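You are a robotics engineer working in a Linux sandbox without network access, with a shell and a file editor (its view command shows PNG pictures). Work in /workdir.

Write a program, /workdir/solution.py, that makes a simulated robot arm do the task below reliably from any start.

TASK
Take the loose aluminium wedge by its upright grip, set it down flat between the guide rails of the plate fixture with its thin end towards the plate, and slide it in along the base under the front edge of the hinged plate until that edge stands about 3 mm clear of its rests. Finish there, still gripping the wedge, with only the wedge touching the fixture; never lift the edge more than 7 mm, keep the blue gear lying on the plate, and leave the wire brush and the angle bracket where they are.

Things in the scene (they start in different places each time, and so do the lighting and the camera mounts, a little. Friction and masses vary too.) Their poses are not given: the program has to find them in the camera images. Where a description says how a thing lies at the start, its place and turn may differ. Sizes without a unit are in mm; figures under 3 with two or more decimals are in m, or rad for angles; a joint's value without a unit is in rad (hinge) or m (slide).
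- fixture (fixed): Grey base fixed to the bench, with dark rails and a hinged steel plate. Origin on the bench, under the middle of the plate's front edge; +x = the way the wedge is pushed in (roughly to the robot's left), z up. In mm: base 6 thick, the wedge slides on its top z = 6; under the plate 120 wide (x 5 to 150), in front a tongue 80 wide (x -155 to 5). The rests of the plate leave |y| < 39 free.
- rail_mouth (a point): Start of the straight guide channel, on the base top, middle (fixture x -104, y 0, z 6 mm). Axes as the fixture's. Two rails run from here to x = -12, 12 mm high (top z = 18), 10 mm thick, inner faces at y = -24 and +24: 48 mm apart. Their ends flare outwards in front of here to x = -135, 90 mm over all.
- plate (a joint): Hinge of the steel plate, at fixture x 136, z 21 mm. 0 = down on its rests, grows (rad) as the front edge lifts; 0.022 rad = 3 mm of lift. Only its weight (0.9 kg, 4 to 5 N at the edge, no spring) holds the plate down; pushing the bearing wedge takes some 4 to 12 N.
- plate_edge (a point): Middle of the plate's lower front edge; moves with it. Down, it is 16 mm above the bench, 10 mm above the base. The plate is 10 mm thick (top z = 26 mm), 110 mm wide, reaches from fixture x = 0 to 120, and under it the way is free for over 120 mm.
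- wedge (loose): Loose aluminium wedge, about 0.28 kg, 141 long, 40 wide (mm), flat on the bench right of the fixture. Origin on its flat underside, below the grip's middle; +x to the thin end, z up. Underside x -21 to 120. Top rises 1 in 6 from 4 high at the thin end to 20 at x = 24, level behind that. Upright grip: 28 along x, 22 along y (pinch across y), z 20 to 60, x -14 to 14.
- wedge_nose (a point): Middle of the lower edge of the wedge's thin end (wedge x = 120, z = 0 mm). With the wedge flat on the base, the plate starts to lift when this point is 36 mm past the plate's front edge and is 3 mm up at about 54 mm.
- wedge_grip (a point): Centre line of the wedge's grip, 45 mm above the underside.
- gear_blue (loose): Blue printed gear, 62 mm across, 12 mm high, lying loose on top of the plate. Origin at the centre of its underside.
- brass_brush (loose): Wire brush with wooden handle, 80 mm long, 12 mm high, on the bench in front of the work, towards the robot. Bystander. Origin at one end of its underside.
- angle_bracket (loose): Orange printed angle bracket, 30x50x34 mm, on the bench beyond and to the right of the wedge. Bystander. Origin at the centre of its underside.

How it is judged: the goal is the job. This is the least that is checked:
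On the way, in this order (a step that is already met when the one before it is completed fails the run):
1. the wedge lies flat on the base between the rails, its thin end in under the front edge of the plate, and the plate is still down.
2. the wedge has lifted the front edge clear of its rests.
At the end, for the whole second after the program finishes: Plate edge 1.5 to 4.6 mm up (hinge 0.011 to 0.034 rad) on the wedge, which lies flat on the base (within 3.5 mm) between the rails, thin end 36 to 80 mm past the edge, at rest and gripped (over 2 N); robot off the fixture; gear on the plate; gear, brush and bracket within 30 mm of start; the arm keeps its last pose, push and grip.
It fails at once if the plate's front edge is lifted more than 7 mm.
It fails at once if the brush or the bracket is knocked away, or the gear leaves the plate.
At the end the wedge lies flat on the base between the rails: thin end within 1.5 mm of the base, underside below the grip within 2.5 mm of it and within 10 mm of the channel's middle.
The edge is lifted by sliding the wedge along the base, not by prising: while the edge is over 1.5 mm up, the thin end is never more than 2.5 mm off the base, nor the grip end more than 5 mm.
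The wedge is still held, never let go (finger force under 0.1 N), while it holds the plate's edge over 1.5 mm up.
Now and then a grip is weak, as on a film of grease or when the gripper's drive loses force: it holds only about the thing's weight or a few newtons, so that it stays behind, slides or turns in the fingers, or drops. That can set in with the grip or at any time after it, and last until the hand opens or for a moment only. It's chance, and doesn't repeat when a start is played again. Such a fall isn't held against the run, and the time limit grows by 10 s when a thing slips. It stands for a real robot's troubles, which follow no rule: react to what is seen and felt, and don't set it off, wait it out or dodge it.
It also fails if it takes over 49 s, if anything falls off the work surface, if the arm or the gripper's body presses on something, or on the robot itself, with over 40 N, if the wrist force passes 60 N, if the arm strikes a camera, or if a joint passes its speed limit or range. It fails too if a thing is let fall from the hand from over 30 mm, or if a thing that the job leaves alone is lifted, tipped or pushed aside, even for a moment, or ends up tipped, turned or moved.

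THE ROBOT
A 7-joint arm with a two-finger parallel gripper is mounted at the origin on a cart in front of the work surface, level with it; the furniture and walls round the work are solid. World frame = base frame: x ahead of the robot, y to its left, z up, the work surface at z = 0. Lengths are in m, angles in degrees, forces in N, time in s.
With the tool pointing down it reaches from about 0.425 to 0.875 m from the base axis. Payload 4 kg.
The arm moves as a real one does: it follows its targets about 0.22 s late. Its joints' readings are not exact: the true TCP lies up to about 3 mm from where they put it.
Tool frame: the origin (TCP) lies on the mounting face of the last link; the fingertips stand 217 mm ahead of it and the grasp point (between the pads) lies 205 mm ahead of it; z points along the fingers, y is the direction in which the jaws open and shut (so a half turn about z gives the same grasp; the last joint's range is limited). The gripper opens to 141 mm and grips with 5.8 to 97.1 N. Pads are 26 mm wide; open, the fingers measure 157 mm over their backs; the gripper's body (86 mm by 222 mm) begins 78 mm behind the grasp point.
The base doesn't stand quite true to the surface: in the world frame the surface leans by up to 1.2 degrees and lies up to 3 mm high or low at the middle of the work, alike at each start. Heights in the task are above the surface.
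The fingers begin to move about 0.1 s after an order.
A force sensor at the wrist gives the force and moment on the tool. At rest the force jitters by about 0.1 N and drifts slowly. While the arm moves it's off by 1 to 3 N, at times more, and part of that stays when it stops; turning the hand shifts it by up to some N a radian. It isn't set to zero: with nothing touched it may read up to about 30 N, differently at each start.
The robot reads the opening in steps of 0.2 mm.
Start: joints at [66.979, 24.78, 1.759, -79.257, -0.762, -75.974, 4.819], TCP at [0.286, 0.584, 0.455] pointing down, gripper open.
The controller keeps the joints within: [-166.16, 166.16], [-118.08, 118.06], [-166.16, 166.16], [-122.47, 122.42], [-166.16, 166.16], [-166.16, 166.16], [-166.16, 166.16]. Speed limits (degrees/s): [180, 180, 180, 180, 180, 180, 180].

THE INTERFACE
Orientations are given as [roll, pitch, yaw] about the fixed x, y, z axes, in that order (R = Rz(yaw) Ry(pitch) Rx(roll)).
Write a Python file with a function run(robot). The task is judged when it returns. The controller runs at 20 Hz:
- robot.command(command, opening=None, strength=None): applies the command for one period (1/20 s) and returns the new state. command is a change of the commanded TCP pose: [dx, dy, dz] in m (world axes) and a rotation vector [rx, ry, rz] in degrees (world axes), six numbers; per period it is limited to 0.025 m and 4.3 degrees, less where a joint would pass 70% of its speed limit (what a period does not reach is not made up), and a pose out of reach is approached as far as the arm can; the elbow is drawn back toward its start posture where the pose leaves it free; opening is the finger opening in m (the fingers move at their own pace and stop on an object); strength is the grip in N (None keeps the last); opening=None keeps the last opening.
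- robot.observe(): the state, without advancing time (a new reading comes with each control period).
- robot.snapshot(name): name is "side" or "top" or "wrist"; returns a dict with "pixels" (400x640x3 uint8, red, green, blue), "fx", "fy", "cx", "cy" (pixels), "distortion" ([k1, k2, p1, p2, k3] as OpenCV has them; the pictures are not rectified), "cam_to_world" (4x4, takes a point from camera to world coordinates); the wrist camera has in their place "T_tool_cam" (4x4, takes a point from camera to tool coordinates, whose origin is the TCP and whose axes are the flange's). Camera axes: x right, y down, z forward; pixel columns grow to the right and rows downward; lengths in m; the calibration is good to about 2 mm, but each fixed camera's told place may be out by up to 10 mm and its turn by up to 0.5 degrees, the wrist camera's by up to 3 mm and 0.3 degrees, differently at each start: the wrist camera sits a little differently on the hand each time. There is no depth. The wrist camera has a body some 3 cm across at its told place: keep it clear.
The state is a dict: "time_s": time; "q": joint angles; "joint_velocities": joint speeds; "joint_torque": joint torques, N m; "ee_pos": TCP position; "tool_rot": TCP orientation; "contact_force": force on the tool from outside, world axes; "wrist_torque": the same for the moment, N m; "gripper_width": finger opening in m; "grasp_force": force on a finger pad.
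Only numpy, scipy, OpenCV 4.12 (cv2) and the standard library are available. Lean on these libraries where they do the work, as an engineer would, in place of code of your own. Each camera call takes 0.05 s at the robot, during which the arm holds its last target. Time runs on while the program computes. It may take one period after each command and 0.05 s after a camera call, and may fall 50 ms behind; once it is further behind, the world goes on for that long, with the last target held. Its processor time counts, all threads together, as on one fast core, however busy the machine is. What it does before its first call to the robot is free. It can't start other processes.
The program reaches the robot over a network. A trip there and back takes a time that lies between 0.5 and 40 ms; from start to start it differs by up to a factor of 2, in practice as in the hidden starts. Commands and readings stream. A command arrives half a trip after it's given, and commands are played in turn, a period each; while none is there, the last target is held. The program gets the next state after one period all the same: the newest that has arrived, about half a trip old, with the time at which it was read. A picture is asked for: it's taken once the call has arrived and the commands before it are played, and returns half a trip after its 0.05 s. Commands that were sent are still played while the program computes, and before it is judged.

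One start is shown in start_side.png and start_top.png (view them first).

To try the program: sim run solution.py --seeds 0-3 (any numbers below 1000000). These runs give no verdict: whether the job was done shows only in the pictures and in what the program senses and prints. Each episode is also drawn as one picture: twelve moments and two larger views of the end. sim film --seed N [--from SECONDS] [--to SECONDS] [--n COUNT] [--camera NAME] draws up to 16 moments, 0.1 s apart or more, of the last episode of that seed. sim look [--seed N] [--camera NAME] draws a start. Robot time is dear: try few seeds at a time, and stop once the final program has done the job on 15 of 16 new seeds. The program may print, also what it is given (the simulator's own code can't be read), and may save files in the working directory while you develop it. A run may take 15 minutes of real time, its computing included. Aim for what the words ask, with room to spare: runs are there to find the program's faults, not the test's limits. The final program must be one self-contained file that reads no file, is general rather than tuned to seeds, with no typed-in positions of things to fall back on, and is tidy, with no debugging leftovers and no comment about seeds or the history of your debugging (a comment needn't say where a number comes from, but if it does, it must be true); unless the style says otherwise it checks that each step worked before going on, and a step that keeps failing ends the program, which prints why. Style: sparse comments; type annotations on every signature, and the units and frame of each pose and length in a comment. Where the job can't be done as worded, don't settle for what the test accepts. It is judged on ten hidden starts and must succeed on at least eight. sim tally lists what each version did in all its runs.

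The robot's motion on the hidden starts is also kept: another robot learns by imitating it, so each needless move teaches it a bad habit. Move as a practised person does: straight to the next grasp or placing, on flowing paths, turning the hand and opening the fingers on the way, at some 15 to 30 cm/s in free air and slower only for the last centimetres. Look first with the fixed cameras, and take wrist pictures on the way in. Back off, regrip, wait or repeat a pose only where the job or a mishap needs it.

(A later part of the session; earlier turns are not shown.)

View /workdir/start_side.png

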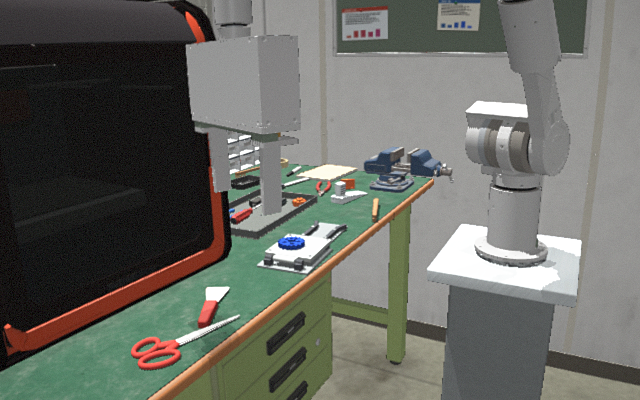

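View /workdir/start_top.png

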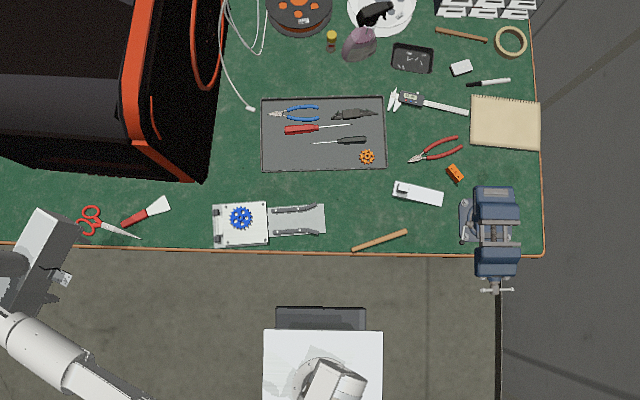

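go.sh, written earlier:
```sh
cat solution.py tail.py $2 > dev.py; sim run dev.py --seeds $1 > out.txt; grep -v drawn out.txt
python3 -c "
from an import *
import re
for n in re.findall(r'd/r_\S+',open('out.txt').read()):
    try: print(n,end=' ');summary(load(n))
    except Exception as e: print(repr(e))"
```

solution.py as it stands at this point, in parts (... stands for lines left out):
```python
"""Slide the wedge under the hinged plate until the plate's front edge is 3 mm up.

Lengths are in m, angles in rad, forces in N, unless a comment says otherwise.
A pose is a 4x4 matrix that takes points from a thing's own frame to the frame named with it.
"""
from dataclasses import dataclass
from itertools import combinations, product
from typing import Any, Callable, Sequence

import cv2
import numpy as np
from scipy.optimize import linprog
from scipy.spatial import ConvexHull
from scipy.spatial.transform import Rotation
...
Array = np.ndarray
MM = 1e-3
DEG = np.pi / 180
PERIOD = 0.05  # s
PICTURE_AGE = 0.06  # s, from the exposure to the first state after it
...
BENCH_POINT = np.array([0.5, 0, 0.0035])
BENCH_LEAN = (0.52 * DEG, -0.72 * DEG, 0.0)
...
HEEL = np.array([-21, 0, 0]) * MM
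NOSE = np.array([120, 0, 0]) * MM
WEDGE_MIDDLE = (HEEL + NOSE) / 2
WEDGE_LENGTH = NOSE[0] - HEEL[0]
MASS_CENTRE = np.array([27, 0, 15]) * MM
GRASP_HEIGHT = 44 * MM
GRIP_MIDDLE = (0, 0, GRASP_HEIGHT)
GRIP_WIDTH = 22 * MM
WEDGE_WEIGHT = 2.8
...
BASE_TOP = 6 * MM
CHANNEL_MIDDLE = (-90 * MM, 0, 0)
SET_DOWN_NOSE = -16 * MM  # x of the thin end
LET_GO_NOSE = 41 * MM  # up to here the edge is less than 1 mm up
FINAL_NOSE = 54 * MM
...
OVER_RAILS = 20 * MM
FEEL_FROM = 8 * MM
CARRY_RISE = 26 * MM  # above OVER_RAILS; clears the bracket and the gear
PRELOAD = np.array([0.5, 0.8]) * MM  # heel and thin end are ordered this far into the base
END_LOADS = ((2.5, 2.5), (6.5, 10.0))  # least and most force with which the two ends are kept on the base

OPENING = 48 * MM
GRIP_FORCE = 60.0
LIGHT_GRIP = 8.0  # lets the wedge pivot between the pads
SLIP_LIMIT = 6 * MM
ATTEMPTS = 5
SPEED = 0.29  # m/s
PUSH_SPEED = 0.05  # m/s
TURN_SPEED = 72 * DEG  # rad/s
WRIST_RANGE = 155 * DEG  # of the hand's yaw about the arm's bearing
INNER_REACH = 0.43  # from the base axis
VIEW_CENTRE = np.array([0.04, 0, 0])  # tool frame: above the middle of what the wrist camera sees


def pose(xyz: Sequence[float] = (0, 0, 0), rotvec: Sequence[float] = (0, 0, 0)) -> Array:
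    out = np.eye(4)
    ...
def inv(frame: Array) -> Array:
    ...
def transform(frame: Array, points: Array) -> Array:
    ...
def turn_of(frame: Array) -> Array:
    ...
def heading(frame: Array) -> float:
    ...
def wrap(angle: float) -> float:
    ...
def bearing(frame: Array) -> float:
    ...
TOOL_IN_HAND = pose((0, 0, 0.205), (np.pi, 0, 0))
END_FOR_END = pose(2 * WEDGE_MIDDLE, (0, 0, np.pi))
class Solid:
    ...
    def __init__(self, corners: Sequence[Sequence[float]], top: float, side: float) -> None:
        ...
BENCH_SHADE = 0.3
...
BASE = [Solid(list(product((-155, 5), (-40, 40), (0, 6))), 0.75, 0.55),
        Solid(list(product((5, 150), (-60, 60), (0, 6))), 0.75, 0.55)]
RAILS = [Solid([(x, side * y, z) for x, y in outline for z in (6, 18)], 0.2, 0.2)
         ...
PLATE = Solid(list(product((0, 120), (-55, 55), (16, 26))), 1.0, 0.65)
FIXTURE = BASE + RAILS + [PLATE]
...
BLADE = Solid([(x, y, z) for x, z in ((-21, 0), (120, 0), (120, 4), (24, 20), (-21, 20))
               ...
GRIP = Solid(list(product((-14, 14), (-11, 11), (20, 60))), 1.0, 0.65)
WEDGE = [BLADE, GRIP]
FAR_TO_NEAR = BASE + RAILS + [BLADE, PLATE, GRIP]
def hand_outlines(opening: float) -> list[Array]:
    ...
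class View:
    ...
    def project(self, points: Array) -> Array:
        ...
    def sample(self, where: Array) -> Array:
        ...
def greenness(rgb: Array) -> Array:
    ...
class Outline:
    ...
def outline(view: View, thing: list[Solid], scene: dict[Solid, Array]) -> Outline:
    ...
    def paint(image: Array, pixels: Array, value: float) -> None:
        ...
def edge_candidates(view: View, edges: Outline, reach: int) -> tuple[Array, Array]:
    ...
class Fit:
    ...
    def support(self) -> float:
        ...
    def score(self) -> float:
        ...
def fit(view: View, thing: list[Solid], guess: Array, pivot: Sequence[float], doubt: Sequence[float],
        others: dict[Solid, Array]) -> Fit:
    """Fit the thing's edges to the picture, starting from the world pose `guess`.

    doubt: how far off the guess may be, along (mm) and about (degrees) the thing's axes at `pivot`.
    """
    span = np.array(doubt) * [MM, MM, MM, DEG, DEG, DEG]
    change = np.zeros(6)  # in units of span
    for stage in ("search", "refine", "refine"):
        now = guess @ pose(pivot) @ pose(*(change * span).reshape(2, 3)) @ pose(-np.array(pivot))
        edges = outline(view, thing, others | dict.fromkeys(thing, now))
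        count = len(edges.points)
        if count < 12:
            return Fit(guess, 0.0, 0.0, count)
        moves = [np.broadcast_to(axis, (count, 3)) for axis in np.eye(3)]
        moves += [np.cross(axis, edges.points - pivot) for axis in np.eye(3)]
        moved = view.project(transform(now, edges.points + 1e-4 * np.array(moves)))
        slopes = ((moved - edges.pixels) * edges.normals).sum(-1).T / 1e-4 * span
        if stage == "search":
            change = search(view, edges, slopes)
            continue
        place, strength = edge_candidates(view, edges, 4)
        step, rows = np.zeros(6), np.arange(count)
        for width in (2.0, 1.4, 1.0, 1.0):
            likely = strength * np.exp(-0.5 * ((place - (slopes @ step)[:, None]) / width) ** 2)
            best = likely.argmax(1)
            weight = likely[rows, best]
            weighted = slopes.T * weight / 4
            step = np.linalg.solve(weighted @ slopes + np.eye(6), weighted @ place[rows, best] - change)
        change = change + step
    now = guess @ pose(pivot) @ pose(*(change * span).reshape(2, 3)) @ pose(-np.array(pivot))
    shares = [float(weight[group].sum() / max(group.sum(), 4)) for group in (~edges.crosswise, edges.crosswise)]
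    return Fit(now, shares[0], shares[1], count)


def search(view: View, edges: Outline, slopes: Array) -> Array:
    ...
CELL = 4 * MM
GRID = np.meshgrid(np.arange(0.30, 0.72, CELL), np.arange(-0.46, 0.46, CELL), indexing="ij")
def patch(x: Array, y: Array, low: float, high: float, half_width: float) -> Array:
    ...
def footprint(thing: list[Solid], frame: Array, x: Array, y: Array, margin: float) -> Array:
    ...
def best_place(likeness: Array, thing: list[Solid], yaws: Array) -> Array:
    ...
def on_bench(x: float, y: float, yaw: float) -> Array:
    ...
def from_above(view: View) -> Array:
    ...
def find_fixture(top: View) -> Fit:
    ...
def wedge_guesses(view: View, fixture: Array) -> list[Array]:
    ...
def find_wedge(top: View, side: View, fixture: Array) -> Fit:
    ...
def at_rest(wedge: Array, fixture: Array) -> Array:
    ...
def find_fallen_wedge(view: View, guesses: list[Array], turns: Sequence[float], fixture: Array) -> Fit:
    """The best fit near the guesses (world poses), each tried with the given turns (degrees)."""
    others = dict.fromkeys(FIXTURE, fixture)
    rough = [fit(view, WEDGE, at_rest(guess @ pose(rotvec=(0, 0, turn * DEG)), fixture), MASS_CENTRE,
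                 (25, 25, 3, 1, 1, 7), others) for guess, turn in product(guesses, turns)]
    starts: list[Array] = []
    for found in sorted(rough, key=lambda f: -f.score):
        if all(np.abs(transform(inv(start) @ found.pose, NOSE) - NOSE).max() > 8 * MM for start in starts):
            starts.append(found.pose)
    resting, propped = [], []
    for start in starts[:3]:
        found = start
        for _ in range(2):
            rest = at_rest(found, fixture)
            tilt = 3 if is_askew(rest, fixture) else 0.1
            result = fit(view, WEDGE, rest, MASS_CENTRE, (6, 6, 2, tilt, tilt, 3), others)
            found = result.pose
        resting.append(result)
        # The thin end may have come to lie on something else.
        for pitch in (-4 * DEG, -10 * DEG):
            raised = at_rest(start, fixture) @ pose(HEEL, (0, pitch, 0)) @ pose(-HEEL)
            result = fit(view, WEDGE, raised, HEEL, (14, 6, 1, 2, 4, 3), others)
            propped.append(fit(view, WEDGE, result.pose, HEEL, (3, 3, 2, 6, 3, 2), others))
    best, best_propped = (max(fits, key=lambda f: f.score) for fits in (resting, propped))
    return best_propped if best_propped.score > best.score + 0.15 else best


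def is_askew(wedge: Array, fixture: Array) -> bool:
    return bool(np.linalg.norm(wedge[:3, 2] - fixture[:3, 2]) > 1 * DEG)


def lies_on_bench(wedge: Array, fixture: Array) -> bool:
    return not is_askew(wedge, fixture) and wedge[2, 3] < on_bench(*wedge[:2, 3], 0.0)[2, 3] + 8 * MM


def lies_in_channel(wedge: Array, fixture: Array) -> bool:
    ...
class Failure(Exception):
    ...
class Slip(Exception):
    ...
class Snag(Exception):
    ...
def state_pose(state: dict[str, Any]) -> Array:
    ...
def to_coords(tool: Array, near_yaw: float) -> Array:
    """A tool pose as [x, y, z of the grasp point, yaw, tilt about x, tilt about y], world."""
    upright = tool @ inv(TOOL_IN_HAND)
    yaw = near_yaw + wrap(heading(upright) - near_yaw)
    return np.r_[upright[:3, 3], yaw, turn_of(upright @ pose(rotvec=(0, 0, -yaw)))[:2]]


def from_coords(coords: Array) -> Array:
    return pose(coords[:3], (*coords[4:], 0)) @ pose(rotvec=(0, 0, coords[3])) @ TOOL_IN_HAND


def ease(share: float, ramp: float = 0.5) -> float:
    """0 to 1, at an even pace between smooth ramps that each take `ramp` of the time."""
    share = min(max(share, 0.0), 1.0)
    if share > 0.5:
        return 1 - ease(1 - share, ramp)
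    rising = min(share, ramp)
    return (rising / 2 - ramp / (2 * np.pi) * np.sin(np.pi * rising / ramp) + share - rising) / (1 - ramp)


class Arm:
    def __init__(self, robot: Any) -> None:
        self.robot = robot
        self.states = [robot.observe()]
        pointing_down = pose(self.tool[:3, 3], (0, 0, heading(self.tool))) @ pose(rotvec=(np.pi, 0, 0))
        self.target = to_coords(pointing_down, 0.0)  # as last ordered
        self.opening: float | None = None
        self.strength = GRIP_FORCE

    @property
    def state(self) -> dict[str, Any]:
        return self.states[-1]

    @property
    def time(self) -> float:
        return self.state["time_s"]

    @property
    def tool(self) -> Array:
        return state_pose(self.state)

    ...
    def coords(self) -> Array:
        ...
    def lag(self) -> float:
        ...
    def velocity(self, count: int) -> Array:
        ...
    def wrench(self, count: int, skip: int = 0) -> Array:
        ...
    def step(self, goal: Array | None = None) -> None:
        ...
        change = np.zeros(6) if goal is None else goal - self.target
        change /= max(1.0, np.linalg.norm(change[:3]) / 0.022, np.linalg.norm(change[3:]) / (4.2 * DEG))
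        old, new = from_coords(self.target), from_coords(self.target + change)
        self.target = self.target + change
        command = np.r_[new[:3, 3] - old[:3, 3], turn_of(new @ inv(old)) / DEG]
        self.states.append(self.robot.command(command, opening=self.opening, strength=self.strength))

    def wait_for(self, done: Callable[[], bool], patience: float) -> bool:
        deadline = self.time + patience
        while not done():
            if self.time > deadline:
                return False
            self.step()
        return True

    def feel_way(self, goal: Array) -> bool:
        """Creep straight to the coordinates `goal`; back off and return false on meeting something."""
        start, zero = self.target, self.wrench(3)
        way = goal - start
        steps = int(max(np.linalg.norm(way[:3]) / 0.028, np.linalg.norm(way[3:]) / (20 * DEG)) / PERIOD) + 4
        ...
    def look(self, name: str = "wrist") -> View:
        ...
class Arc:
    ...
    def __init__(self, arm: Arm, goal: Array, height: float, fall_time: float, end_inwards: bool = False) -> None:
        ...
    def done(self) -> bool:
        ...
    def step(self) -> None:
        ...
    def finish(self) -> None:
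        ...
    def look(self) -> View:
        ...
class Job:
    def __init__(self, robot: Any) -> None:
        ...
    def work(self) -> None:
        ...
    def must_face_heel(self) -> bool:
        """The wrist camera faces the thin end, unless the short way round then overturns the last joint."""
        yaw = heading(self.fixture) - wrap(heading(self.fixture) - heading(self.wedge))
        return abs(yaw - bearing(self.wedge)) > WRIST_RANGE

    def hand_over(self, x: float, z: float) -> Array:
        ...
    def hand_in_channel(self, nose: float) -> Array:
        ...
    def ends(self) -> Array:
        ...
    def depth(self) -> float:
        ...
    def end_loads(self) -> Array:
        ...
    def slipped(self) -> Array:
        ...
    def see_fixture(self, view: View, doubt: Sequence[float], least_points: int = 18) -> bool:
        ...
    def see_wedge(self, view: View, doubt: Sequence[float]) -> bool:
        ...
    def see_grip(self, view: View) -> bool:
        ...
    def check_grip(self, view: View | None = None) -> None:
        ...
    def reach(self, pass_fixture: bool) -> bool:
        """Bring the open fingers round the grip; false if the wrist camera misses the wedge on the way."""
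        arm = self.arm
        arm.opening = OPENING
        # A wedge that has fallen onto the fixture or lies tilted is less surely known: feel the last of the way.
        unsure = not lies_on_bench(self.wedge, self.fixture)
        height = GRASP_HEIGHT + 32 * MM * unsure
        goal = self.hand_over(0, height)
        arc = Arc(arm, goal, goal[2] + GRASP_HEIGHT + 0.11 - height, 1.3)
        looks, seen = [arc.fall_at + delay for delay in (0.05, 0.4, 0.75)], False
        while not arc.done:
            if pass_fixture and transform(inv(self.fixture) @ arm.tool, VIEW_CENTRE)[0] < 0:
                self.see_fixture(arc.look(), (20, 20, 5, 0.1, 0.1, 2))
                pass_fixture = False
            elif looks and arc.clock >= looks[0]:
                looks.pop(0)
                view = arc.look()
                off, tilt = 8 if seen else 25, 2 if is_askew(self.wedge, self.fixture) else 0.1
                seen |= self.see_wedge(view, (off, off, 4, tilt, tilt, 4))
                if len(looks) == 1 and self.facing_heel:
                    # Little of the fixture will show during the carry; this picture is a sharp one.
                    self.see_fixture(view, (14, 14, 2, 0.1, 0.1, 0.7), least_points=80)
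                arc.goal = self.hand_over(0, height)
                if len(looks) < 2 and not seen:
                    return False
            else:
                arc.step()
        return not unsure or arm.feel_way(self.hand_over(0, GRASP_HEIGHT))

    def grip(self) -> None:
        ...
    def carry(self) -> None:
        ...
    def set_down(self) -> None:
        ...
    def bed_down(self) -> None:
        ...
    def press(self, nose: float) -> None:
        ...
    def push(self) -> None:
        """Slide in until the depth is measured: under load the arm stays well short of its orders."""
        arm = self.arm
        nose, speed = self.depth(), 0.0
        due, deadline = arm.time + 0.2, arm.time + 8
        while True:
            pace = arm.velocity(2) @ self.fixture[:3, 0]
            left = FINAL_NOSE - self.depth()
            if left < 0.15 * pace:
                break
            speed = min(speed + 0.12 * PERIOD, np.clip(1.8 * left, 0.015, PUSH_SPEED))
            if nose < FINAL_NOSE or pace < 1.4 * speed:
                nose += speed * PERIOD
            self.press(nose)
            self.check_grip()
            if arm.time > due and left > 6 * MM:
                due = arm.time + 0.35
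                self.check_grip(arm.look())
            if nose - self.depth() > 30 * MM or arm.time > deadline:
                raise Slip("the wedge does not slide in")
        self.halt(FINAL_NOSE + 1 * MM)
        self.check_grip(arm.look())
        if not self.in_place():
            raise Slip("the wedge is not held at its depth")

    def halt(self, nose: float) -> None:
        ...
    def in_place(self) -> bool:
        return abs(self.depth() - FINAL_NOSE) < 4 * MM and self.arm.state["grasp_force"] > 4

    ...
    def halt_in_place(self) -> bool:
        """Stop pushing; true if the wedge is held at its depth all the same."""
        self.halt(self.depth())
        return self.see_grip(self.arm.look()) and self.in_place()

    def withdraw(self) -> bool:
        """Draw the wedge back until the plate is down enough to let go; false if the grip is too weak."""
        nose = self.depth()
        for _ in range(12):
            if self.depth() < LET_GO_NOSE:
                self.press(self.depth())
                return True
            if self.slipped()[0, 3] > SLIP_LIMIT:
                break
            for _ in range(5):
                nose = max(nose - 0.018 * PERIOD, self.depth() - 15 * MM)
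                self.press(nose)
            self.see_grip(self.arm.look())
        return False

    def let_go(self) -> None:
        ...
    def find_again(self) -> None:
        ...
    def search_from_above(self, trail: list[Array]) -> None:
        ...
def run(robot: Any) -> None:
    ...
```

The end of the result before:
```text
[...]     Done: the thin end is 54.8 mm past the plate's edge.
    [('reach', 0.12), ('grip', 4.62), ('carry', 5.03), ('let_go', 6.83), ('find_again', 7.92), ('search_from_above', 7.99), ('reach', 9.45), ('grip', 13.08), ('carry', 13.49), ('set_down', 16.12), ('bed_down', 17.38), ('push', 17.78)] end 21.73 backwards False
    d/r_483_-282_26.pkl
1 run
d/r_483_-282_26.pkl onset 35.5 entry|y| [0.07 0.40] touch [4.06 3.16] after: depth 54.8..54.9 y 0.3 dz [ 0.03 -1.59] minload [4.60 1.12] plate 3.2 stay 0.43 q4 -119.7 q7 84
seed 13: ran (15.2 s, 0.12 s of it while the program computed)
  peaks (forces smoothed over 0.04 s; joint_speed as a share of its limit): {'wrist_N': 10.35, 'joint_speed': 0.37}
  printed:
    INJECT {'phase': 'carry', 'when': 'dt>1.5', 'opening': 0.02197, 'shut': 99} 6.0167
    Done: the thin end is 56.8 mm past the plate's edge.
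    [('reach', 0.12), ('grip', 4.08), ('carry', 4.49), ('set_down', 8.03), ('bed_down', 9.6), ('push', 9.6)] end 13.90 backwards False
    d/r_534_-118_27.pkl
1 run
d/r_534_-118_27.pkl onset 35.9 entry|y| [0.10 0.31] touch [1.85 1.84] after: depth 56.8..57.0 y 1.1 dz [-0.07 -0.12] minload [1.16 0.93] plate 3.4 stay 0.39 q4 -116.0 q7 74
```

```bash
cd /workdir; python3 - <<'E'
s=open('solution.py').read()
def rep(a,b):
    global s
    assert a in s,a
    s=s.replace(a,b)
rep("abs(self.depth() - FINAL_NOSE) < 4 * MM","abs(self.depth() - FINAL_NOSE) < 5 * MM")
rep("if left < 0.15 * pace:","if left < COAST * pace:")
rep("PUSH_SPEED = 0.05  # m/s\n","PUSH_SPEED = 0.05  # m/s\nCOAST = 0.17  # s for which the arm runs on after it is told to stop\n")
rep("""            self.see_grip(self.arm.look())
        return False""","""            self.see_grip(self.arm.look())
        return self.depth() < LET_GO_NOSE + 2 * MM""")
rep("A pose is a 4x4 matrix that takes points from a thing's own frame to the frame named with it.\n","""A pose is a 4x4 matrix that takes points from a thing's own frame to the frame named with it.
Hand coordinates are [x, y, z of the grasp point, yaw, tilt about x, tilt about y] in the world frame.
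A doubt is how far off a pose may be: along (mm) and about (degrees) the thing's own x, y, z axes.
""")
rep('"""A tool pose as [x, y, z of the grasp point, yaw, tilt about x, tilt about y], world."""','"""Hand coordinates of a world pose of the tool."""')
rep("def from_coords(coords: Array) -> Array:\n","def from_coords(coords: Array) -> Array:\n    \"\"\"World pose of the tool at the given hand coordinates.\"\"\"\n")
rep('''    """Fit the thing's edges to the picture, starting from the world pose `guess`.

    doubt: how far off the guess may be, along (mm) and about (degrees) the thing's axes at `pivot`.
    """''','''    """Fit the thing's edges to the picture from the world pose `guess`, turning about `pivot` (own frame).

    others: world poses of the solids round it.
    """''')
rep("""    for stage in ("search", "refine", "refine"):
        now = guess @ pose(pivot) @ pose(*(change * span).reshape(2, 3)) @ pose(-np.array(pivot))
""","""
    def changed() -> Array:
        return guess @ pose(pivot) @ pose(*(change * span).reshape(2, 3)) @ pose(-np.array(pivot))

    for stage in ("search", "refine", "refine"):
        now = changed()
""")
rep("""    now = guess @ pose(pivot) @ pose(*(change * span).reshape(2, 3)) @ pose(-np.array(pivot))
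""","")
rep("return Fit(now, shares","return Fit(changed(), shares")
rep("        self.target = to_coords(pointing_down, 0.0)  # as last ordered","        self.target = to_coords(pointing_down, 0.0)  # hand coordinates as last ordered")
rep("    def tool(self) -> Array:\n","    def tool(self) -> Array:\n        \"\"\"Measured tool pose, world.\"\"\"\n")
rep("""patience: float) -> bool:
        deadline = self.time + patience
        while not done():
            if self.time > deadline:
                return False
            self.step()
        return True
""","""patience: float) -> None:
        deadline = self.time + patience
        while not done() and self.time <= deadline:
            self.step()
""")
rep("""        off, tilt = 8 if seen else 25, 2 if is_askew(self.wedge, self.fixture) else 0.1
""","""        off = 8 if seen else 25
                tilt = 2 if is_askew(self.wedge, self.fixture) else 0.1
""")
rep("unless the short way round then overturns the last joint.","unless the last joint then cannot take the short way round.")
rep('''        found = start
        for _ in range(2):
            rest = at_rest(found, fixture)
''','''        latest = start
        for _ in range(2):
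            rest = at_rest(latest, fixture)
''');rep("            found = result.pose\n","            latest = result.pose\n")
rep("def is_askew(wedge: Array, fixture: Array) -> bool:\n","def is_askew(wedge: Array, fixture: Array) -> bool:\n    \"\"\"Here and below, `wedge` and `fixture` are world poses.\"\"\"\n")
open('solution.py','w').write(s)
E
sed -n '1,/^class Failure/p' solution.py; awk 'length>118' solution.py; wc -l solution.py
```

```bash
cd /workdir; bash go.sh 100-107
```

```text
"""Slide the wedge under the hinged plate until the plate's front edge is 3 mm up.

Lengths are in m, angles in rad, forces in N, unless a comment says otherwise.
A pose is a 4x4 matrix that takes points from a thing's own frame to the frame named with it.
Hand coordinates are [x, y, z of the grasp point, yaw, tilt about x, tilt about y] in the world frame.
A doubt is how far off a pose may be: along (mm) and about (degrees) the thing's own x, y, z axes.
"""
from dataclasses import dataclass
from itertools import combinations, product
from typing import Any, Callable, Sequence

import cv2
import numpy as np
from scipy.optimize import linprog
from scipy.spatial import ConvexHull
from scipy.spatial.transform import Rotation

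cv2.setNumThreads(1)

Array = np.ndarray
MM = 1e-3
DEG = np.pi / 180
PERIOD = 0.05  # s
PICTURE_AGE = 0.06  # s, from the exposure to the first state after it

# The arm's base is not true to the bench, alike at each start: a world point of the bench's plane
# as the wrist camera gauges it, and the plane's lean as a rotation vector, measured by touch.
BENCH_POINT = np.array([0.5, 0, 0.0035])
BENCH_LEAN = (0.52 * DEG, -0.72 * DEG, 0.0)

# Wedge frame.
HEEL = np.array([-21, 0, 0]) * MM
NOSE = np.array([120, 0, 0]) * MM
WEDGE_MIDDLE = (HEEL + NOSE) / 2
WEDGE_LENGTH = NOSE[0] - HEEL[0]
MASS_CENTRE = np.array([27, 0, 15]) * MM
GRASP_HEIGHT = 44 * MM
GRIP_MIDDLE = (0, 0, GRASP_HEIGHT)
GRIP_WIDTH = 22 * MM
WEDGE_WEIGHT = 2.8

# Fixture frame.
BASE_TOP = 6 * MM
CHANNEL_MIDDLE = (-90 * MM, 0, 0)
SET_DOWN_NOSE = -16 * MM  # x of the thin end
LET_GO_NOSE = 41 * MM  # up to here the edge is less than 1 mm up
FINAL_NOSE = 54 * MM

# Heights of the wedge's underside above the base as the wrist camera gauges them, some 4 mm too high.
OVER_RAILS = 20 * MM
FEEL_FROM = 8 * MM
CARRY_RISE = 26 * MM  # above OVER_RAILS; clears the bracket and the gear
PRELOAD = np.array([0.5, 0.8]) * MM  # heel and thin end are ordered this far into the base
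END_LOADS = ((2.5, 2.5), (6.5, 10.0))  # least and most force with which the two ends are kept on the base

OPENING = 48 * MM
GRIP_FORCE = 60.0
LIGHT_GRIP = 8.0  # lets the wedge pivot between the pads
SLIP_LIMIT = 6 * MM
ATTEMPTS = 5
SPEED = 0.29  # m/s
PUSH_SPEED = 0.05  # m/s
COAST = 0.17  # s for which the arm runs on after it is told to stop
TURN_SPEED = 72 * DEG  # rad/s
WRIST_RANGE = 155 * DEG  # of the hand's yaw about the arm's bearing
INNER_REACH = 0.43  # from the base axis
VIEW_CENTRE = np.array([0.04, 0, 0])  # tool frame: above the middle of what the wrist camera sees


def pose(xyz: Sequence[float] = (0, 0, 0), rotvec: Sequence[float] = (0, 0, 0)) -> Array:
    out = np.eye(4)
    out[:3, :3] = Rotation.from_rotvec(rotvec).as_matrix()
    out[:3, 3] = xyz
    return out


def inv(frame: Array) -> Array:
    return np.linalg.inv(frame)


def transform(frame: Array, points: Array) -> Array:
    return points @ frame[:3, :3].T + frame[:3, 3]


def turn_of(frame: Array) -> Array:
    return Rotation.from_matrix(frame[:3, :3]).as_rotvec()


def heading(frame: Array) -> float:
    return float(np.arctan2(frame[1, 0], frame[0, 0]))


def wrap(angle: float) -> float:
    return (angle + np.pi) % (2 * np.pi) - np.pi


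def bearing(frame: Array) -> float:
    """Direction of a world pose from the arm's base."""
    return float(np.arctan2(frame[1, 3], frame[0, 3]))


# The hand frame stands at the grasp point, with z up and x towards the wrist camera.
TOOL_IN_HAND = pose((0, 0, 0.205), (np.pi, 0, 0))
END_FOR_END = pose(2 * WEDGE_MIDDLE, (0, 0, np.pi))


# ---------------------------------------------------------------- shapes

class Solid:
    """A convex part: corners in mm in its owner's frame, and how bright its top and sides look."""

    def __init__(self, corners: Sequence[Sequence[float]], top: float, side: float) -> None:
        self.corners = np.array(corners, float) * MM
        self.planes = np.unique(ConvexHull(self.corners).equations.round(7) + 0.0, axis=0)
        self.on_plane = np.abs(self.corners @ self.planes[:, :3].T + self.planes[:, 3]) < 1e-5
        self.shades = np.where(self.planes[:, 2] > 0.7, top, side)
        self.edges = np.array([(i, j) for i, j in combinations(range(len(corners)), 2)
                               if (self.on_plane[i] & self.on_plane[j]).sum() > 1])


BENCH_SHADE = 0.3
# Fixture frame, mm.
BASE = [Solid(list(product((-155, 5), (-40, 40), (0, 6))), 0.75, 0.55),
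        Solid(list(product((5, 150), (-60, 60), (0, 6))), 0.75, 0.55)]
RAILS = [Solid([(x, side * y, z) for x, y in outline for z in (6, 18)], 0.2, 0.2)
         for side in (-1, 1)
         for outline in (((-104, 24), (-104, 34), (-12, 34), (-12, 24)),
                         ((-104, 24), (-104, 34), (-131.6, 45), (-135, 35.6)))]
PLATE = Solid(list(product((0, 120), (-55, 55), (16, 26))), 1.0, 0.65)
FIXTURE = BASE + RAILS + [PLATE]
# Wedge frame, mm.
BLADE = Solid([(x, y, z) for x, z in ((-21, 0), (120, 0), (120, 4), (24, 20), (-21, 20))
               for y in (-20, 20)], 1.0, 0.65)
GRIP = Solid(list(product((-14, 14), (-11, 11), (20, 60))), 1.0, 0.65)
WEDGE = [BLADE, GRIP]
FAR_TO_NEAR = BASE + RAILS + [BLADE, PLATE, GRIP]


def hand_outlines(opening: float) -> list[Array]:
    """Convex hulls, in the tool frame, of what the hand hides from the wrist camera."""
    gap = opening / 2 / MM - 1
    hulls = [list(product((-43, 20), (-111, 111), (100, 127)))]
    for side in (-1, 1):
        hulls.append([(x, side * (gap + y), z) for x in (-15, 15)
                      for y, z in ((0, 218), (11, 218), (0, 140), (21, 140))])
        hulls.append(list(product((-10, 18), (side * gap, side * 111), (127, 142))))
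    return [np.array(hull) * MM for hull in hulls]


# ---------------------------------------------------------------- vision

@dataclass
class View:
    pixels: Array
    lens: dict[str, Any]
    camera: Array  # camera pose, world
    tool: Array  # tool pose, world, when the picture was taken
    hidden: list[Array]  # hulls of the hand, world

    def project(self, points: Array) -> Array:
        """World points to pixels."""
        local = (points - self.camera[:3, 3]) @ self.camera[:3, :3]
        ray = local[..., :2] / np.maximum(local[..., 2:], 0.01)
        spread = np.minimum((ray ** 2).sum(-1, keepdims=True), 2.0)
        ray = ray * (1 + self.lens["distortion"][0] * spread)
        return ray * (self.lens["fx"], self.lens["fy"]) + (self.lens["cx"], self.lens["cy"])

    def sample(self, where: Array) -> Array:
        return cv2.remap(self.pixels, where.astype(np.float32), None, cv2.INTER_LINEAR)


def greenness(rgb: Array) -> Array:
    """1 on the bench mat, 0 on metal, in light and in shadow."""
    red, green, blue = np.moveaxis(rgb, -1, 0)
    return np.clip(((green - (red + blue) / 2) / (green + 10) - 0.06) / 0.16, 0, 1)


@dataclass
class Outline:
    points: Array  # on the thing's visible edges, in its own frame
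    pixels: Array
    normals: Array  # in the picture, towards the darker side
    on_bench: Array  # +1 / -1: the bench lies on the darker / brighter side; 0: on neither
    crosswise: Array  # the edge runs across the thing


def outline(view: View, thing: list[Solid], scene: dict[Solid, Array]) -> Outline:
    """The edges of the thing that should show; scene gives each solid's world pose."""
    height, width = view.pixels.shape[:2]
    layer = np.zeros((height, width), np.uint8)
    shade = np.full((height, width), BENCH_SHADE, np.float32)

    def paint(image: Array, pixels: Array, value: float) -> None:
        cv2.fillConvexPoly(image, cv2.convexHull(np.round(pixels * 8).astype(np.int32)), value, shift=3)

    parts = []
    for index, solid in enumerate(FAR_TO_NEAR, 1):
        if solid not in scene:
            continue
        corners = view.project(transform(scene[solid], solid.corners))
        eye = transform(inv(scene[solid]), view.camera[:3, 3])
        facing = solid.planes[:, :3] @ eye + solid.planes[:, 3] > 0
        paint(layer, corners, index)
        for face in np.flatnonzero(facing):
            paint(shade, corners[solid.on_plane[:, face]], float(solid.shades[face]))
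        for i, j in solid.edges if solid in thing else ():
            count = int(np.linalg.norm(corners[j] - corners[i]) / 3)
            if count > 1 and (solid.on_plane[i] & solid.on_plane[j] & facing).any():
                run = solid.corners[j] - solid.corners[i]
                spots = solid.corners[i] + np.arange(1, count)[:, None] / count * run
                parts.append(np.c_[spots, np.tile([*run, index], (count - 1, 1))])
    for hull in view.hidden:
        paint(layer, view.project(hull), 255)

    table = np.vstack(parts + [np.zeros((0, 7))])
    points, runs, own = table[:, :3], table[:, 3:6], table[:, 6]
    frame = scene[thing[0]]
    pixels = view.project(transform(frame, points))
    along = view.project(transform(frame, points + 0.01 * runs)) - pixels
    normals = along[:, ::-1] * (1, -1) / np.linalg.norm(along, axis=1, keepdims=True)
    flanks = np.round([pixels + 2 * normals, pixels - 2 * normals]).astype(int)
    cols, rows = flanks[..., 0].clip(0, width - 1), flanks[..., 1].clip(0, height - 1)
    layers, contrast = layer[rows, cols], shade[rows[1], cols[1]] - shade[rows[0], cols[0]]
    keep = ((layers.max(0) == own) & (np.abs(contrast) > 0.18)
            & (pixels > 4).all(1) & (pixels < (width - 5, height - 5)).all(1))
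    sign = np.sign(contrast)
    on_bench = sign * ((layers[0] == 0) * 1 - (layers[1] == 0))
    crosswise = np.abs(runs[:, 1]) > np.abs(runs[:, 0]) + np.abs(runs[:, 2])
    return Outline(points[keep], pixels[keep], (normals * sign[:, None])[keep], on_bench[keep],
                   crosswise[keep])


def edge_candidates(view: View, edges: Outline, reach: int) -> tuple[Array, Array]:
    """Place (pixels along each normal) and strength (0 to 1) of the edges found within reach."""
    steps = np.arange(-reach - 2, reach + 3)
    rgb = view.sample(edges.pixels[:, None] + steps[:, None] * edges.normals[:, None])
    light, green = rgb @ np.float32([0.45, 0.2, 0.35]), greenness(rgb)
    drop = light[:, :-2] - light[:, 2:]
    before, peak, after = drop[:, :-2], drop[:, 1:-1], drop[:, 2:]
    place = steps[2:-2] + (0.5 * (after - before) / np.maximum(2 * peak - before - after, 1e-3)).clip(-1, 1)
    strength = (peak >= before) * (peak > after) * ((peak - 3) / (0.1 * light[:, 2:-2] + 3)).clip(0, 1)
    to_bench = (2 * edges.on_bench[:, None] * (green[:, 4:] - green[:, :-4])).clip(0.45, 1)
    return place, strength * np.where(edges.on_bench[:, None] != 0, to_bench, 1)


@dataclass
class Fit:
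    pose: Array  # world
    lengthwise: float  # share of the lengthwise edges that were found
    crosswise: float  # the same for the edges across
    count: int  # edge points that should show

    @property
    def support(self) -> float:
        return min(self.lengthwise, self.crosswise)

    @property
    def score(self) -> float:
        return self.lengthwise + self.crosswise


def fit(view: View, thing: list[Solid], guess: Array, pivot: Sequence[float], doubt: Sequence[float],
        others: dict[Solid, Array]) -> Fit:
    """Fit the thing's edges to the picture from the world pose `guess`, turning about `pivot` (own frame).

    others: world poses of the solids round it.
    """
    span = np.array(doubt) * [MM, MM, MM, DEG, DEG, DEG]
    change = np.zeros(6)  # in units of span

    def changed() -> Array:
        return guess @ pose(pivot) @ pose(*(change * span).reshape(2, 3)) @ pose(-np.array(pivot))

    for stage in ("search", "refine", "refine"):
        now = changed()
        edges = outline(view, thing, others | dict.fromkeys(thing, now))
        count = len(edges.points)
        if count < 12:
            return Fit(guess, 0.0, 0.0, count)
        moves = [np.broadcast_to(axis, (count, 3)) for axis in np.eye(3)]
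        moves += [np.cross(axis, edges.points - pivot) for axis in np.eye(3)]
        moved = view.project(transform(now, edges.points + 1e-4 * np.array(moves)))
        slopes = ((moved - edges.pixels) * edges.normals).sum(-1).T / 1e-4 * span
        if stage == "search":
            change = search(view, edges, slopes)
            continue
        place, strength = edge_candidates(view, edges, 4)
        step, rows = np.zeros(6), np.arange(count)
        for width in (2.0, 1.4, 1.0, 1.0):
            likely = strength * np.exp(-0.5 * ((place - (slopes @ step)[:, None]) / width) ** 2)
            best = likely.argmax(1)
            weight = likely[rows, best]
            weighted = slopes.T * weight / 4
            step = np.linalg.solve(weighted @ slopes + np.eye(6), weighted @ place[rows, best] - change)
        change = change + step
    shares = [float(weight[group].sum() / max(group.sum(), 4)) for group in (~edges.crosswise, edges.crosswise)]
    return Fit(changed(), shares[0], shares[1], count)


def search(view: View, edges: Outline, slopes: Array) -> Array:
    """Grid search over the three freedoms that move the outline most."""
    swing = np.abs(slopes).max(0)
    free = np.argsort(swing)[-3:]
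    reach = int(min(np.abs(slopes[:, free]).sum(1).max(), 45)) + 3
    strength = edge_candidates(view, edges, reach)[1].astype(np.float32)
    score = cv2.blur(cv2.dilate(strength, np.ones((1, 3), np.uint8)), (3, 1))
    axes = [np.linspace(-1, 1, 2 * int(min(swing[k] / 2 + 1, 9)) + 1) for k in free]
    grid = np.stack(np.meshgrid(*axes), -1).reshape(-1, 3)
    rows = np.arange(0, len(score), len(score) // 150 + 1)
    columns = (grid @ slopes[rows][:, free].T + reach + 0.5).astype(int).clip(0, 2 * reach)
    across = edges.crosswise[rows]
    weights = np.where(across, 0.4 / max(across.sum(), 4), 0.6 / max((~across).sum(), 4))
    change = np.zeros(6)
    change[free] = grid[np.argmax(score[rows, columns] @ weights - 0.03 * (grid ** 2).sum(1))]
    return change


# The part of the bench that is searched, world x and y.
CELL = 4 * MM
GRID = np.meshgrid(np.arange(0.30, 0.72, CELL), np.arange(-0.46, 0.46, CELL), indexing="ij")


def patch(x: Array, y: Array, low: float, high: float, half_width: float) -> Array:
    """Soft mask of a rectangle that runs from x = low to high."""
    return np.clip(np.minimum(np.minimum(x - low, high - x), half_width - np.abs(y)) / CELL + 0.5, 0, 1)


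def footprint(thing: list[Solid], frame: Array, x: Array, y: Array, margin: float) -> Array:
    """Soft mask of what a thing at world pose `frame` covers of the world points x, y."""
    local = transform(inv(frame), np.stack([x, y, np.zeros_like(x)], -1))
    return np.max([patch(local[..., 0], local[..., 1], part.corners[:, 0].min() - margin,
                         part.corners[:, 0].max() + margin, part.corners[:, 1].max() + margin)
                   for part in thing], axis=0)


def best_place(likeness: Array, thing: list[Solid], yaws: Array) -> Array:
    """World pose at which the thing's footprint best stands out in a map over GRID."""
    half = int(max(np.abs(part.corners[:, 0]).max() for part in thing) / CELL) + 7
    x, y = np.mgrid[-half:half + 1, -half:half + 1] * CELL
    inner, outer = (footprint(thing, np.eye(4), x, y, margin) for margin in (0, 14 * MM))
    stencil = (inner / inner.sum() - (outer - inner) / (outer - inner).sum()).astype(np.float32)
    found = []
    for yaw in yaws:
        turn = cv2.getRotationMatrix2D((half, half), yaw / DEG, 1)
        match = cv2.filter2D(likeness.astype(np.float32), -1, cv2.warpAffine(stencil, turn, stencil.shape),
                             borderType=cv2.BORDER_CONSTANT)
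        _, score, _, (col, row) = cv2.minMaxLoc(match)
        found.append((score, GRID[0][row, col], GRID[1][row, col], yaw))
    _, *place, yaw = max(found)
    return on_bench(*place, yaw)


def on_bench(x: float, y: float, yaw: float) -> Array:
    """World pose of a thing that lies flat on the bench."""
    z = BENCH_POINT[2] + np.cross(BENCH_LEAN, (x, y, 0) - BENCH_POINT)[2]
    return pose((x, y, z), BENCH_LEAN) @ pose(rotvec=(0, 0, yaw))


def from_above(view: View) -> Array:
    return view.sample(view.project(np.stack([*GRID, np.full_like(GRID[0], 15 * MM)], -1)))


def find_fixture(top: View) -> Fit:
    guess = best_place(-greenness(from_above(top)), BASE, np.arange(60, 121, 4) * DEG)
    return fit(top, FIXTURE, guess, (0, 0, 0), (8, 8, 0.1, 0.1, 0.1, 4), {})


def wedge_guesses(view: View, fixture: Array) -> list[Array]:
    """World poses, end for end, of the bright bar that lies on the bench beside the fixture."""
    rgb = from_above(view)
    low, high = rgb.min(-1), rgb.max(-1)
    metal = np.clip((low / (high + 1) - 0.7) / 0.15, 0, 1) * np.clip((low - 80) / 50, 0, 1)
    metal *= 1 - footprint(BASE, fixture, *GRID, 5 * MM)
    guess = best_place(metal, [BLADE], np.arange(0, 180, 6) * DEG)
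    return [guess, guess @ END_FOR_END]


def find_wedge(top: View, side: View, fixture: Array) -> Fit:
    """The top view gives place and line; the side view helps to tell the thin end from the grip."""
    options = []
    for guess in wedge_guesses(top, fixture):
        above = fit(top, WEDGE, guess, WEDGE_MIDDLE, (8, 8, 0.1, 0.1, 0.1, 5), {})
        beside = fit(side, WEDGE, above.pose, WEDGE_MIDDLE, (25, 25, 20, 0.1, 0.1, 1), {})
        options.append((above.score + beside.score, above))
    return max(options, key=lambda option: option[0])[1]


def at_rest(wedge: Array, fixture: Array) -> Array:
    """World pose in which the wedge settles on bench, base and rails, without moving sideways."""
    flat = on_bench(*wedge[:2, 3], heading(wedge))
    sole = np.array(list(product(np.linspace(-19, 118, 40), np.linspace(-18, 18, 13), [0]))) * MM
    ground = np.zeros(len(sole))
    for part in BASE + RAILS:
        top = part.corners[:, 2].max()
        probe = transform(inv(fixture) @ flat, sole) * (1, 1, 0) + (0, 0, top - MM)
        inside = (probe @ part.planes[:, :3].T + part.planes[:, 3] < 0).all(1)
        ground[inside] = np.maximum(ground[inside], top)
    slope_x, slope_y, height = linprog([*MASS_CENTRE[:2], 1], A_ub=-np.c_[sole[:, :2], np.ones(len(sole))],
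                                       b_ub=-ground, bounds=(None, None)).x
    return flat @ pose((0, 0, height), (np.arctan(slope_y), -np.arctan(slope_x), 0))


def find_fallen_wedge(view: View, guesses: list[Array], turns: Sequence[float], fixture: Array) -> Fit:
    """The best fit near the guesses (world poses), each tried with the given turns (degrees)."""
    others = dict.fromkeys(FIXTURE, fixture)
    rough = [fit(view, WEDGE, at_rest(guess @ pose(rotvec=(0, 0, turn * DEG)), fixture), MASS_CENTRE,
                 (25, 25, 3, 1, 1, 7), others) for guess, turn in product(guesses, turns)]
    starts: list[Array] = []
    for found in sorted(rough, key=lambda f: -f.score):
        if all(np.abs(transform(inv(start) @ found.pose, NOSE) - NOSE).max() > 8 * MM for start in starts):
            starts.append(found.pose)
    resting, propped = [], []
    for start in starts[:3]:
        latest = start
        for _ in range(2):
            rest = at_rest(latest, fixture)
            tilt = 3 if is_askew(rest, fixture) else 0.1
            result = fit(view, WEDGE, rest, MASS_CENTRE, (6, 6, 2, tilt, tilt, 3), others)
            latest = result.pose
        resting.append(result)
        # The thin end may have come to lie on something else.
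        for pitch in (-4 * DEG, -10 * DEG):
            raised = at_rest(start, fixture) @ pose(HEEL, (0, pitch, 0)) @ pose(-HEEL)
            result = fit(view, WEDGE, raised, HEEL, (14, 6, 1, 2, 4, 3), others)
            propped.append(fit(view, WEDGE, result.pose, HEEL, (3, 3, 2, 6, 3, 2), others))
    best, best_propped = (max(fits, key=lambda f: f.score) for fits in (resting, propped))
    return best_propped if best_propped.score > best.score + 0.15 else best


def is_askew(wedge: Array, fixture: Array) -> bool:
    """Here and below, `wedge` and `fixture` are world poses."""
    return bool(np.linalg.norm(wedge[:3, 2] - fixture[:3, 2]) > 1 * DEG)


def lies_on_bench(wedge: Array, fixture: Array) -> bool:
    return not is_askew(wedge, fixture) and wedge[2, 3] < on_bench(*wedge[:2, 3], 0.0)[2, 3] + 8 * MM


def lies_in_channel(wedge: Array, fixture: Array) -> bool:
    ends = transform(inv(fixture) @ wedge, np.array([HEEL, NOSE]))
    return bool(ends[1, 0] > SET_DOWN_NOSE - 10 * MM and np.abs(ends[:, 1]).max() < 9 * MM
                and ends[:, 2].max() < BASE_TOP + FEEL_FROM + 2 * MM)


# ---------------------------------------------------------------- arm

class Failure(Exception):
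986 solution.py
```

```text
seed 100: ran (15.85 s, 0.11 s of it while the program computed)
  peaks (forces smoothed over 0.04 s; joint_speed as a share of its limit): {'wrist_N': 13.96, 'joint_speed': 0.35}
  printed:
    Done: the thin end is 54.0 mm past the plate's edge.
    [('reach', 0.12), ('grip', 4.33), ('carry', 4.74), ('set_down', 8.67), ('bed_down', 10.07), ('push', 10.12)] end 14.55 backwards False
    d/r_445_-223_32.pkl
seed 101: ran (15.32 s, 0.11 s of it while the program computed)
  peaks (forces smoothed over 0.04 s; joint_speed as a share of its limit): {'wrist_N': 20.09, 'joint_speed': 0.43}
  printed:
    Done: the thin end is 54.0 mm past the plate's edge.
    [('reach', 0.12), ('grip', 4.13), ('carry', 4.54), ('set_down', 8.31), ('bed_down', 9.43), ('push', 9.47)] end 14.02 backwards True
    d/r_472_-131_29.pkl
seed 102: ran (14.33 s, 0.12 s of it while the program computed)
  peaks (forces smoothed over 0.04 s; joint_speed as a share of its limit): {'wrist_N': 14.14, 'joint_speed': 0.34}
  printed:
    Done: the thin end is 54.1 mm past the plate's edge.
    [('reach', 0.12), ('grip', 4.67), ('carry', 5.09), ('set_down', 7.72), ('bed_down', 9.08), ('push', 9.13)] end 13.03 backwards False
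    d/r_433_-228_28.pkl
seed 103: ran (14.87 s, 0.11 s of it while the program computed)
  peaks (forces smoothed over 0.04 s; joint_speed as a share of its limit): {'wrist_N': 11.22, 'joint_speed': 0.23}
  printed:
    Done: the thin end is 54.1 mm past the plate's edge.
    [('reach', 0.12), ('grip', 4.72), ('carry', 5.13), ('set_down', 7.71), ('bed_down', 9.17), ('push', 9.17)] end 13.57 backwards False
    d/r_462_-224_30.pkl
seed 104: ran (14.98 s, 0.1 s of it while the program computed)
  peaks (forces smoothed over 0.04 s; joint_speed as a share of its limit): {'wrist_N': 17.8, 'joint_speed': 0.56}
  printed:
    Done: the thin end is 54.4 mm past the plate's edge.
    [('reach', 0.12), ('grip', 4.62), ('carry', 5.03), ('set_down', 7.81), ('bed_down', 9.07), ('push', 9.12)] end 13.68 backwards True
    d/r_492_-200_31.pkl
seed 105: ran (14.77 s, 0.11 s of it while the program computed)
  peaks (forces smoothed over 0.04 s; joint_speed as a share of its limit): {'wrist_N': 19.37, 'joint_speed': 0.59}
  printed:
    Done: the thin end is 54.2 mm past the plate's edge.
    [('reach', 0.12), ('grip', 4.77), ('carry', 5.18), ('set_down', 8.16), ('bed_down', 9.52), ('push', 9.62)] end 13.47 backwards True
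    d/r_393_-249_34.pkl
seed 106: ran (15.52 s, 0.11 s of it while the program computed)
  peaks (forces smoothed over 0.04 s; joint_speed as a share of its limit): {'wrist_N': 16.09, 'joint_speed': 0.36}
  printed:
    Done: the thin end is 53.9 mm past the plate's edge.
    [('reach', 0.12), ('grip', 4.21), ('carry', 4.62), ('set_down', 8.15), ('bed_down', 9.76), ('push', 9.76)] end 14.22 backwards False
    d/r_500_-156_33.pkl
seed 107: ran (14.5 s, 0.11 s of it while the program computed)
  peaks (forces smoothed over 0.04 s; joint_speed as a share of its limit): {'wrist_N': 21.78, 'joint_speed': 0.3}
  printed:
    Done: the thin end is 54.0 mm past the plate's edge.
    [('reach', 0.12), ('grip', 4.62), ('carry', 5.03), ('set_down', 7.24), ('bed_down', 8.8), ('push', 8.8)] end 13.20 backwards False
    d/r_389_-206_35.pkl
8 run
d/r_445_-223_32.pkl onset 35.2 entry|y| [0.09 0.36] touch [2.69 2.69] after: depth 54.1..54.2 y 3.7 dz [-0.12  0.24] minload [7.24 2.40] plate 3.3 stay 0.56 q4 -117.9 q7 72
d/r_472_-131_29.pkl onset 34.4 entry|y| [0.09 1.04] touch [5.30 5.37] after: depth 53.9..54.0 y 1.3 dz [-0.00 -0.38] minload [11.13  4.76] plate nan stay 0.65 q4 -114.2 q7 86
d/r_433_-228_28.pkl onset 39.2 entry|y| [0.14 0.34] touch [3.38 3.43] after: depth 54.1..54.4 y 0.4 dz [ 0.17 -0.66] minload [2.53 2.97] plate 3.0 stay 0.77 q4 -121.8 q7 122
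d/r_462_-224_30.pkl onset 36.6 entry|y| [0.13 0.44] touch [2.57 2.57] after: depth 54.1..54.1 y 0.6 dz [ 0.04 -0.30] minload [5.66 3.44] plate 3.2 stay 0.67 q4 -117.9 q7 88
d/r_492_-200_31.pkl onset 34.8 entry|y| [0.02 0.28] touch [4.21 4.36] after: depth 54.3..54.4 y 3.4 dz [ 0.21 -0.79] minload [11.99  1.95] plate nan stay 0.81 q4 -112.6 q7 107
d/r_393_-249_34.pkl onset 36.7 entry|y| [0.11 0.43] touch [3.33 3.25] after: depth 54.2..55.0 y 1.1 dz [ 0.18 -1.21] minload [5.77 7.63] plate nan stay 0.84 q4 -111.8 q7 102
d/r_500_-156_33.pkl onset 36.5 entry|y| [0.12 0.32] touch [1.43 1.44] after: depth 53.9..53.9 y 1.8 dz [-0.05  0.04] minload [8.20 4.70] plate 2.9 stay 0.77 q4 -120.6 q7 86
d/r_389_-206_35.pkl onset 36.0 entry|y| [0.14 0.45] touch [1.70 1.72] after: depth 53.9..54.0 y 1.5 dz [-0.01 -0.51] minload [15.60  5.55] plate 2.9 stay 0.76 q4 -118.4 q7 100
```

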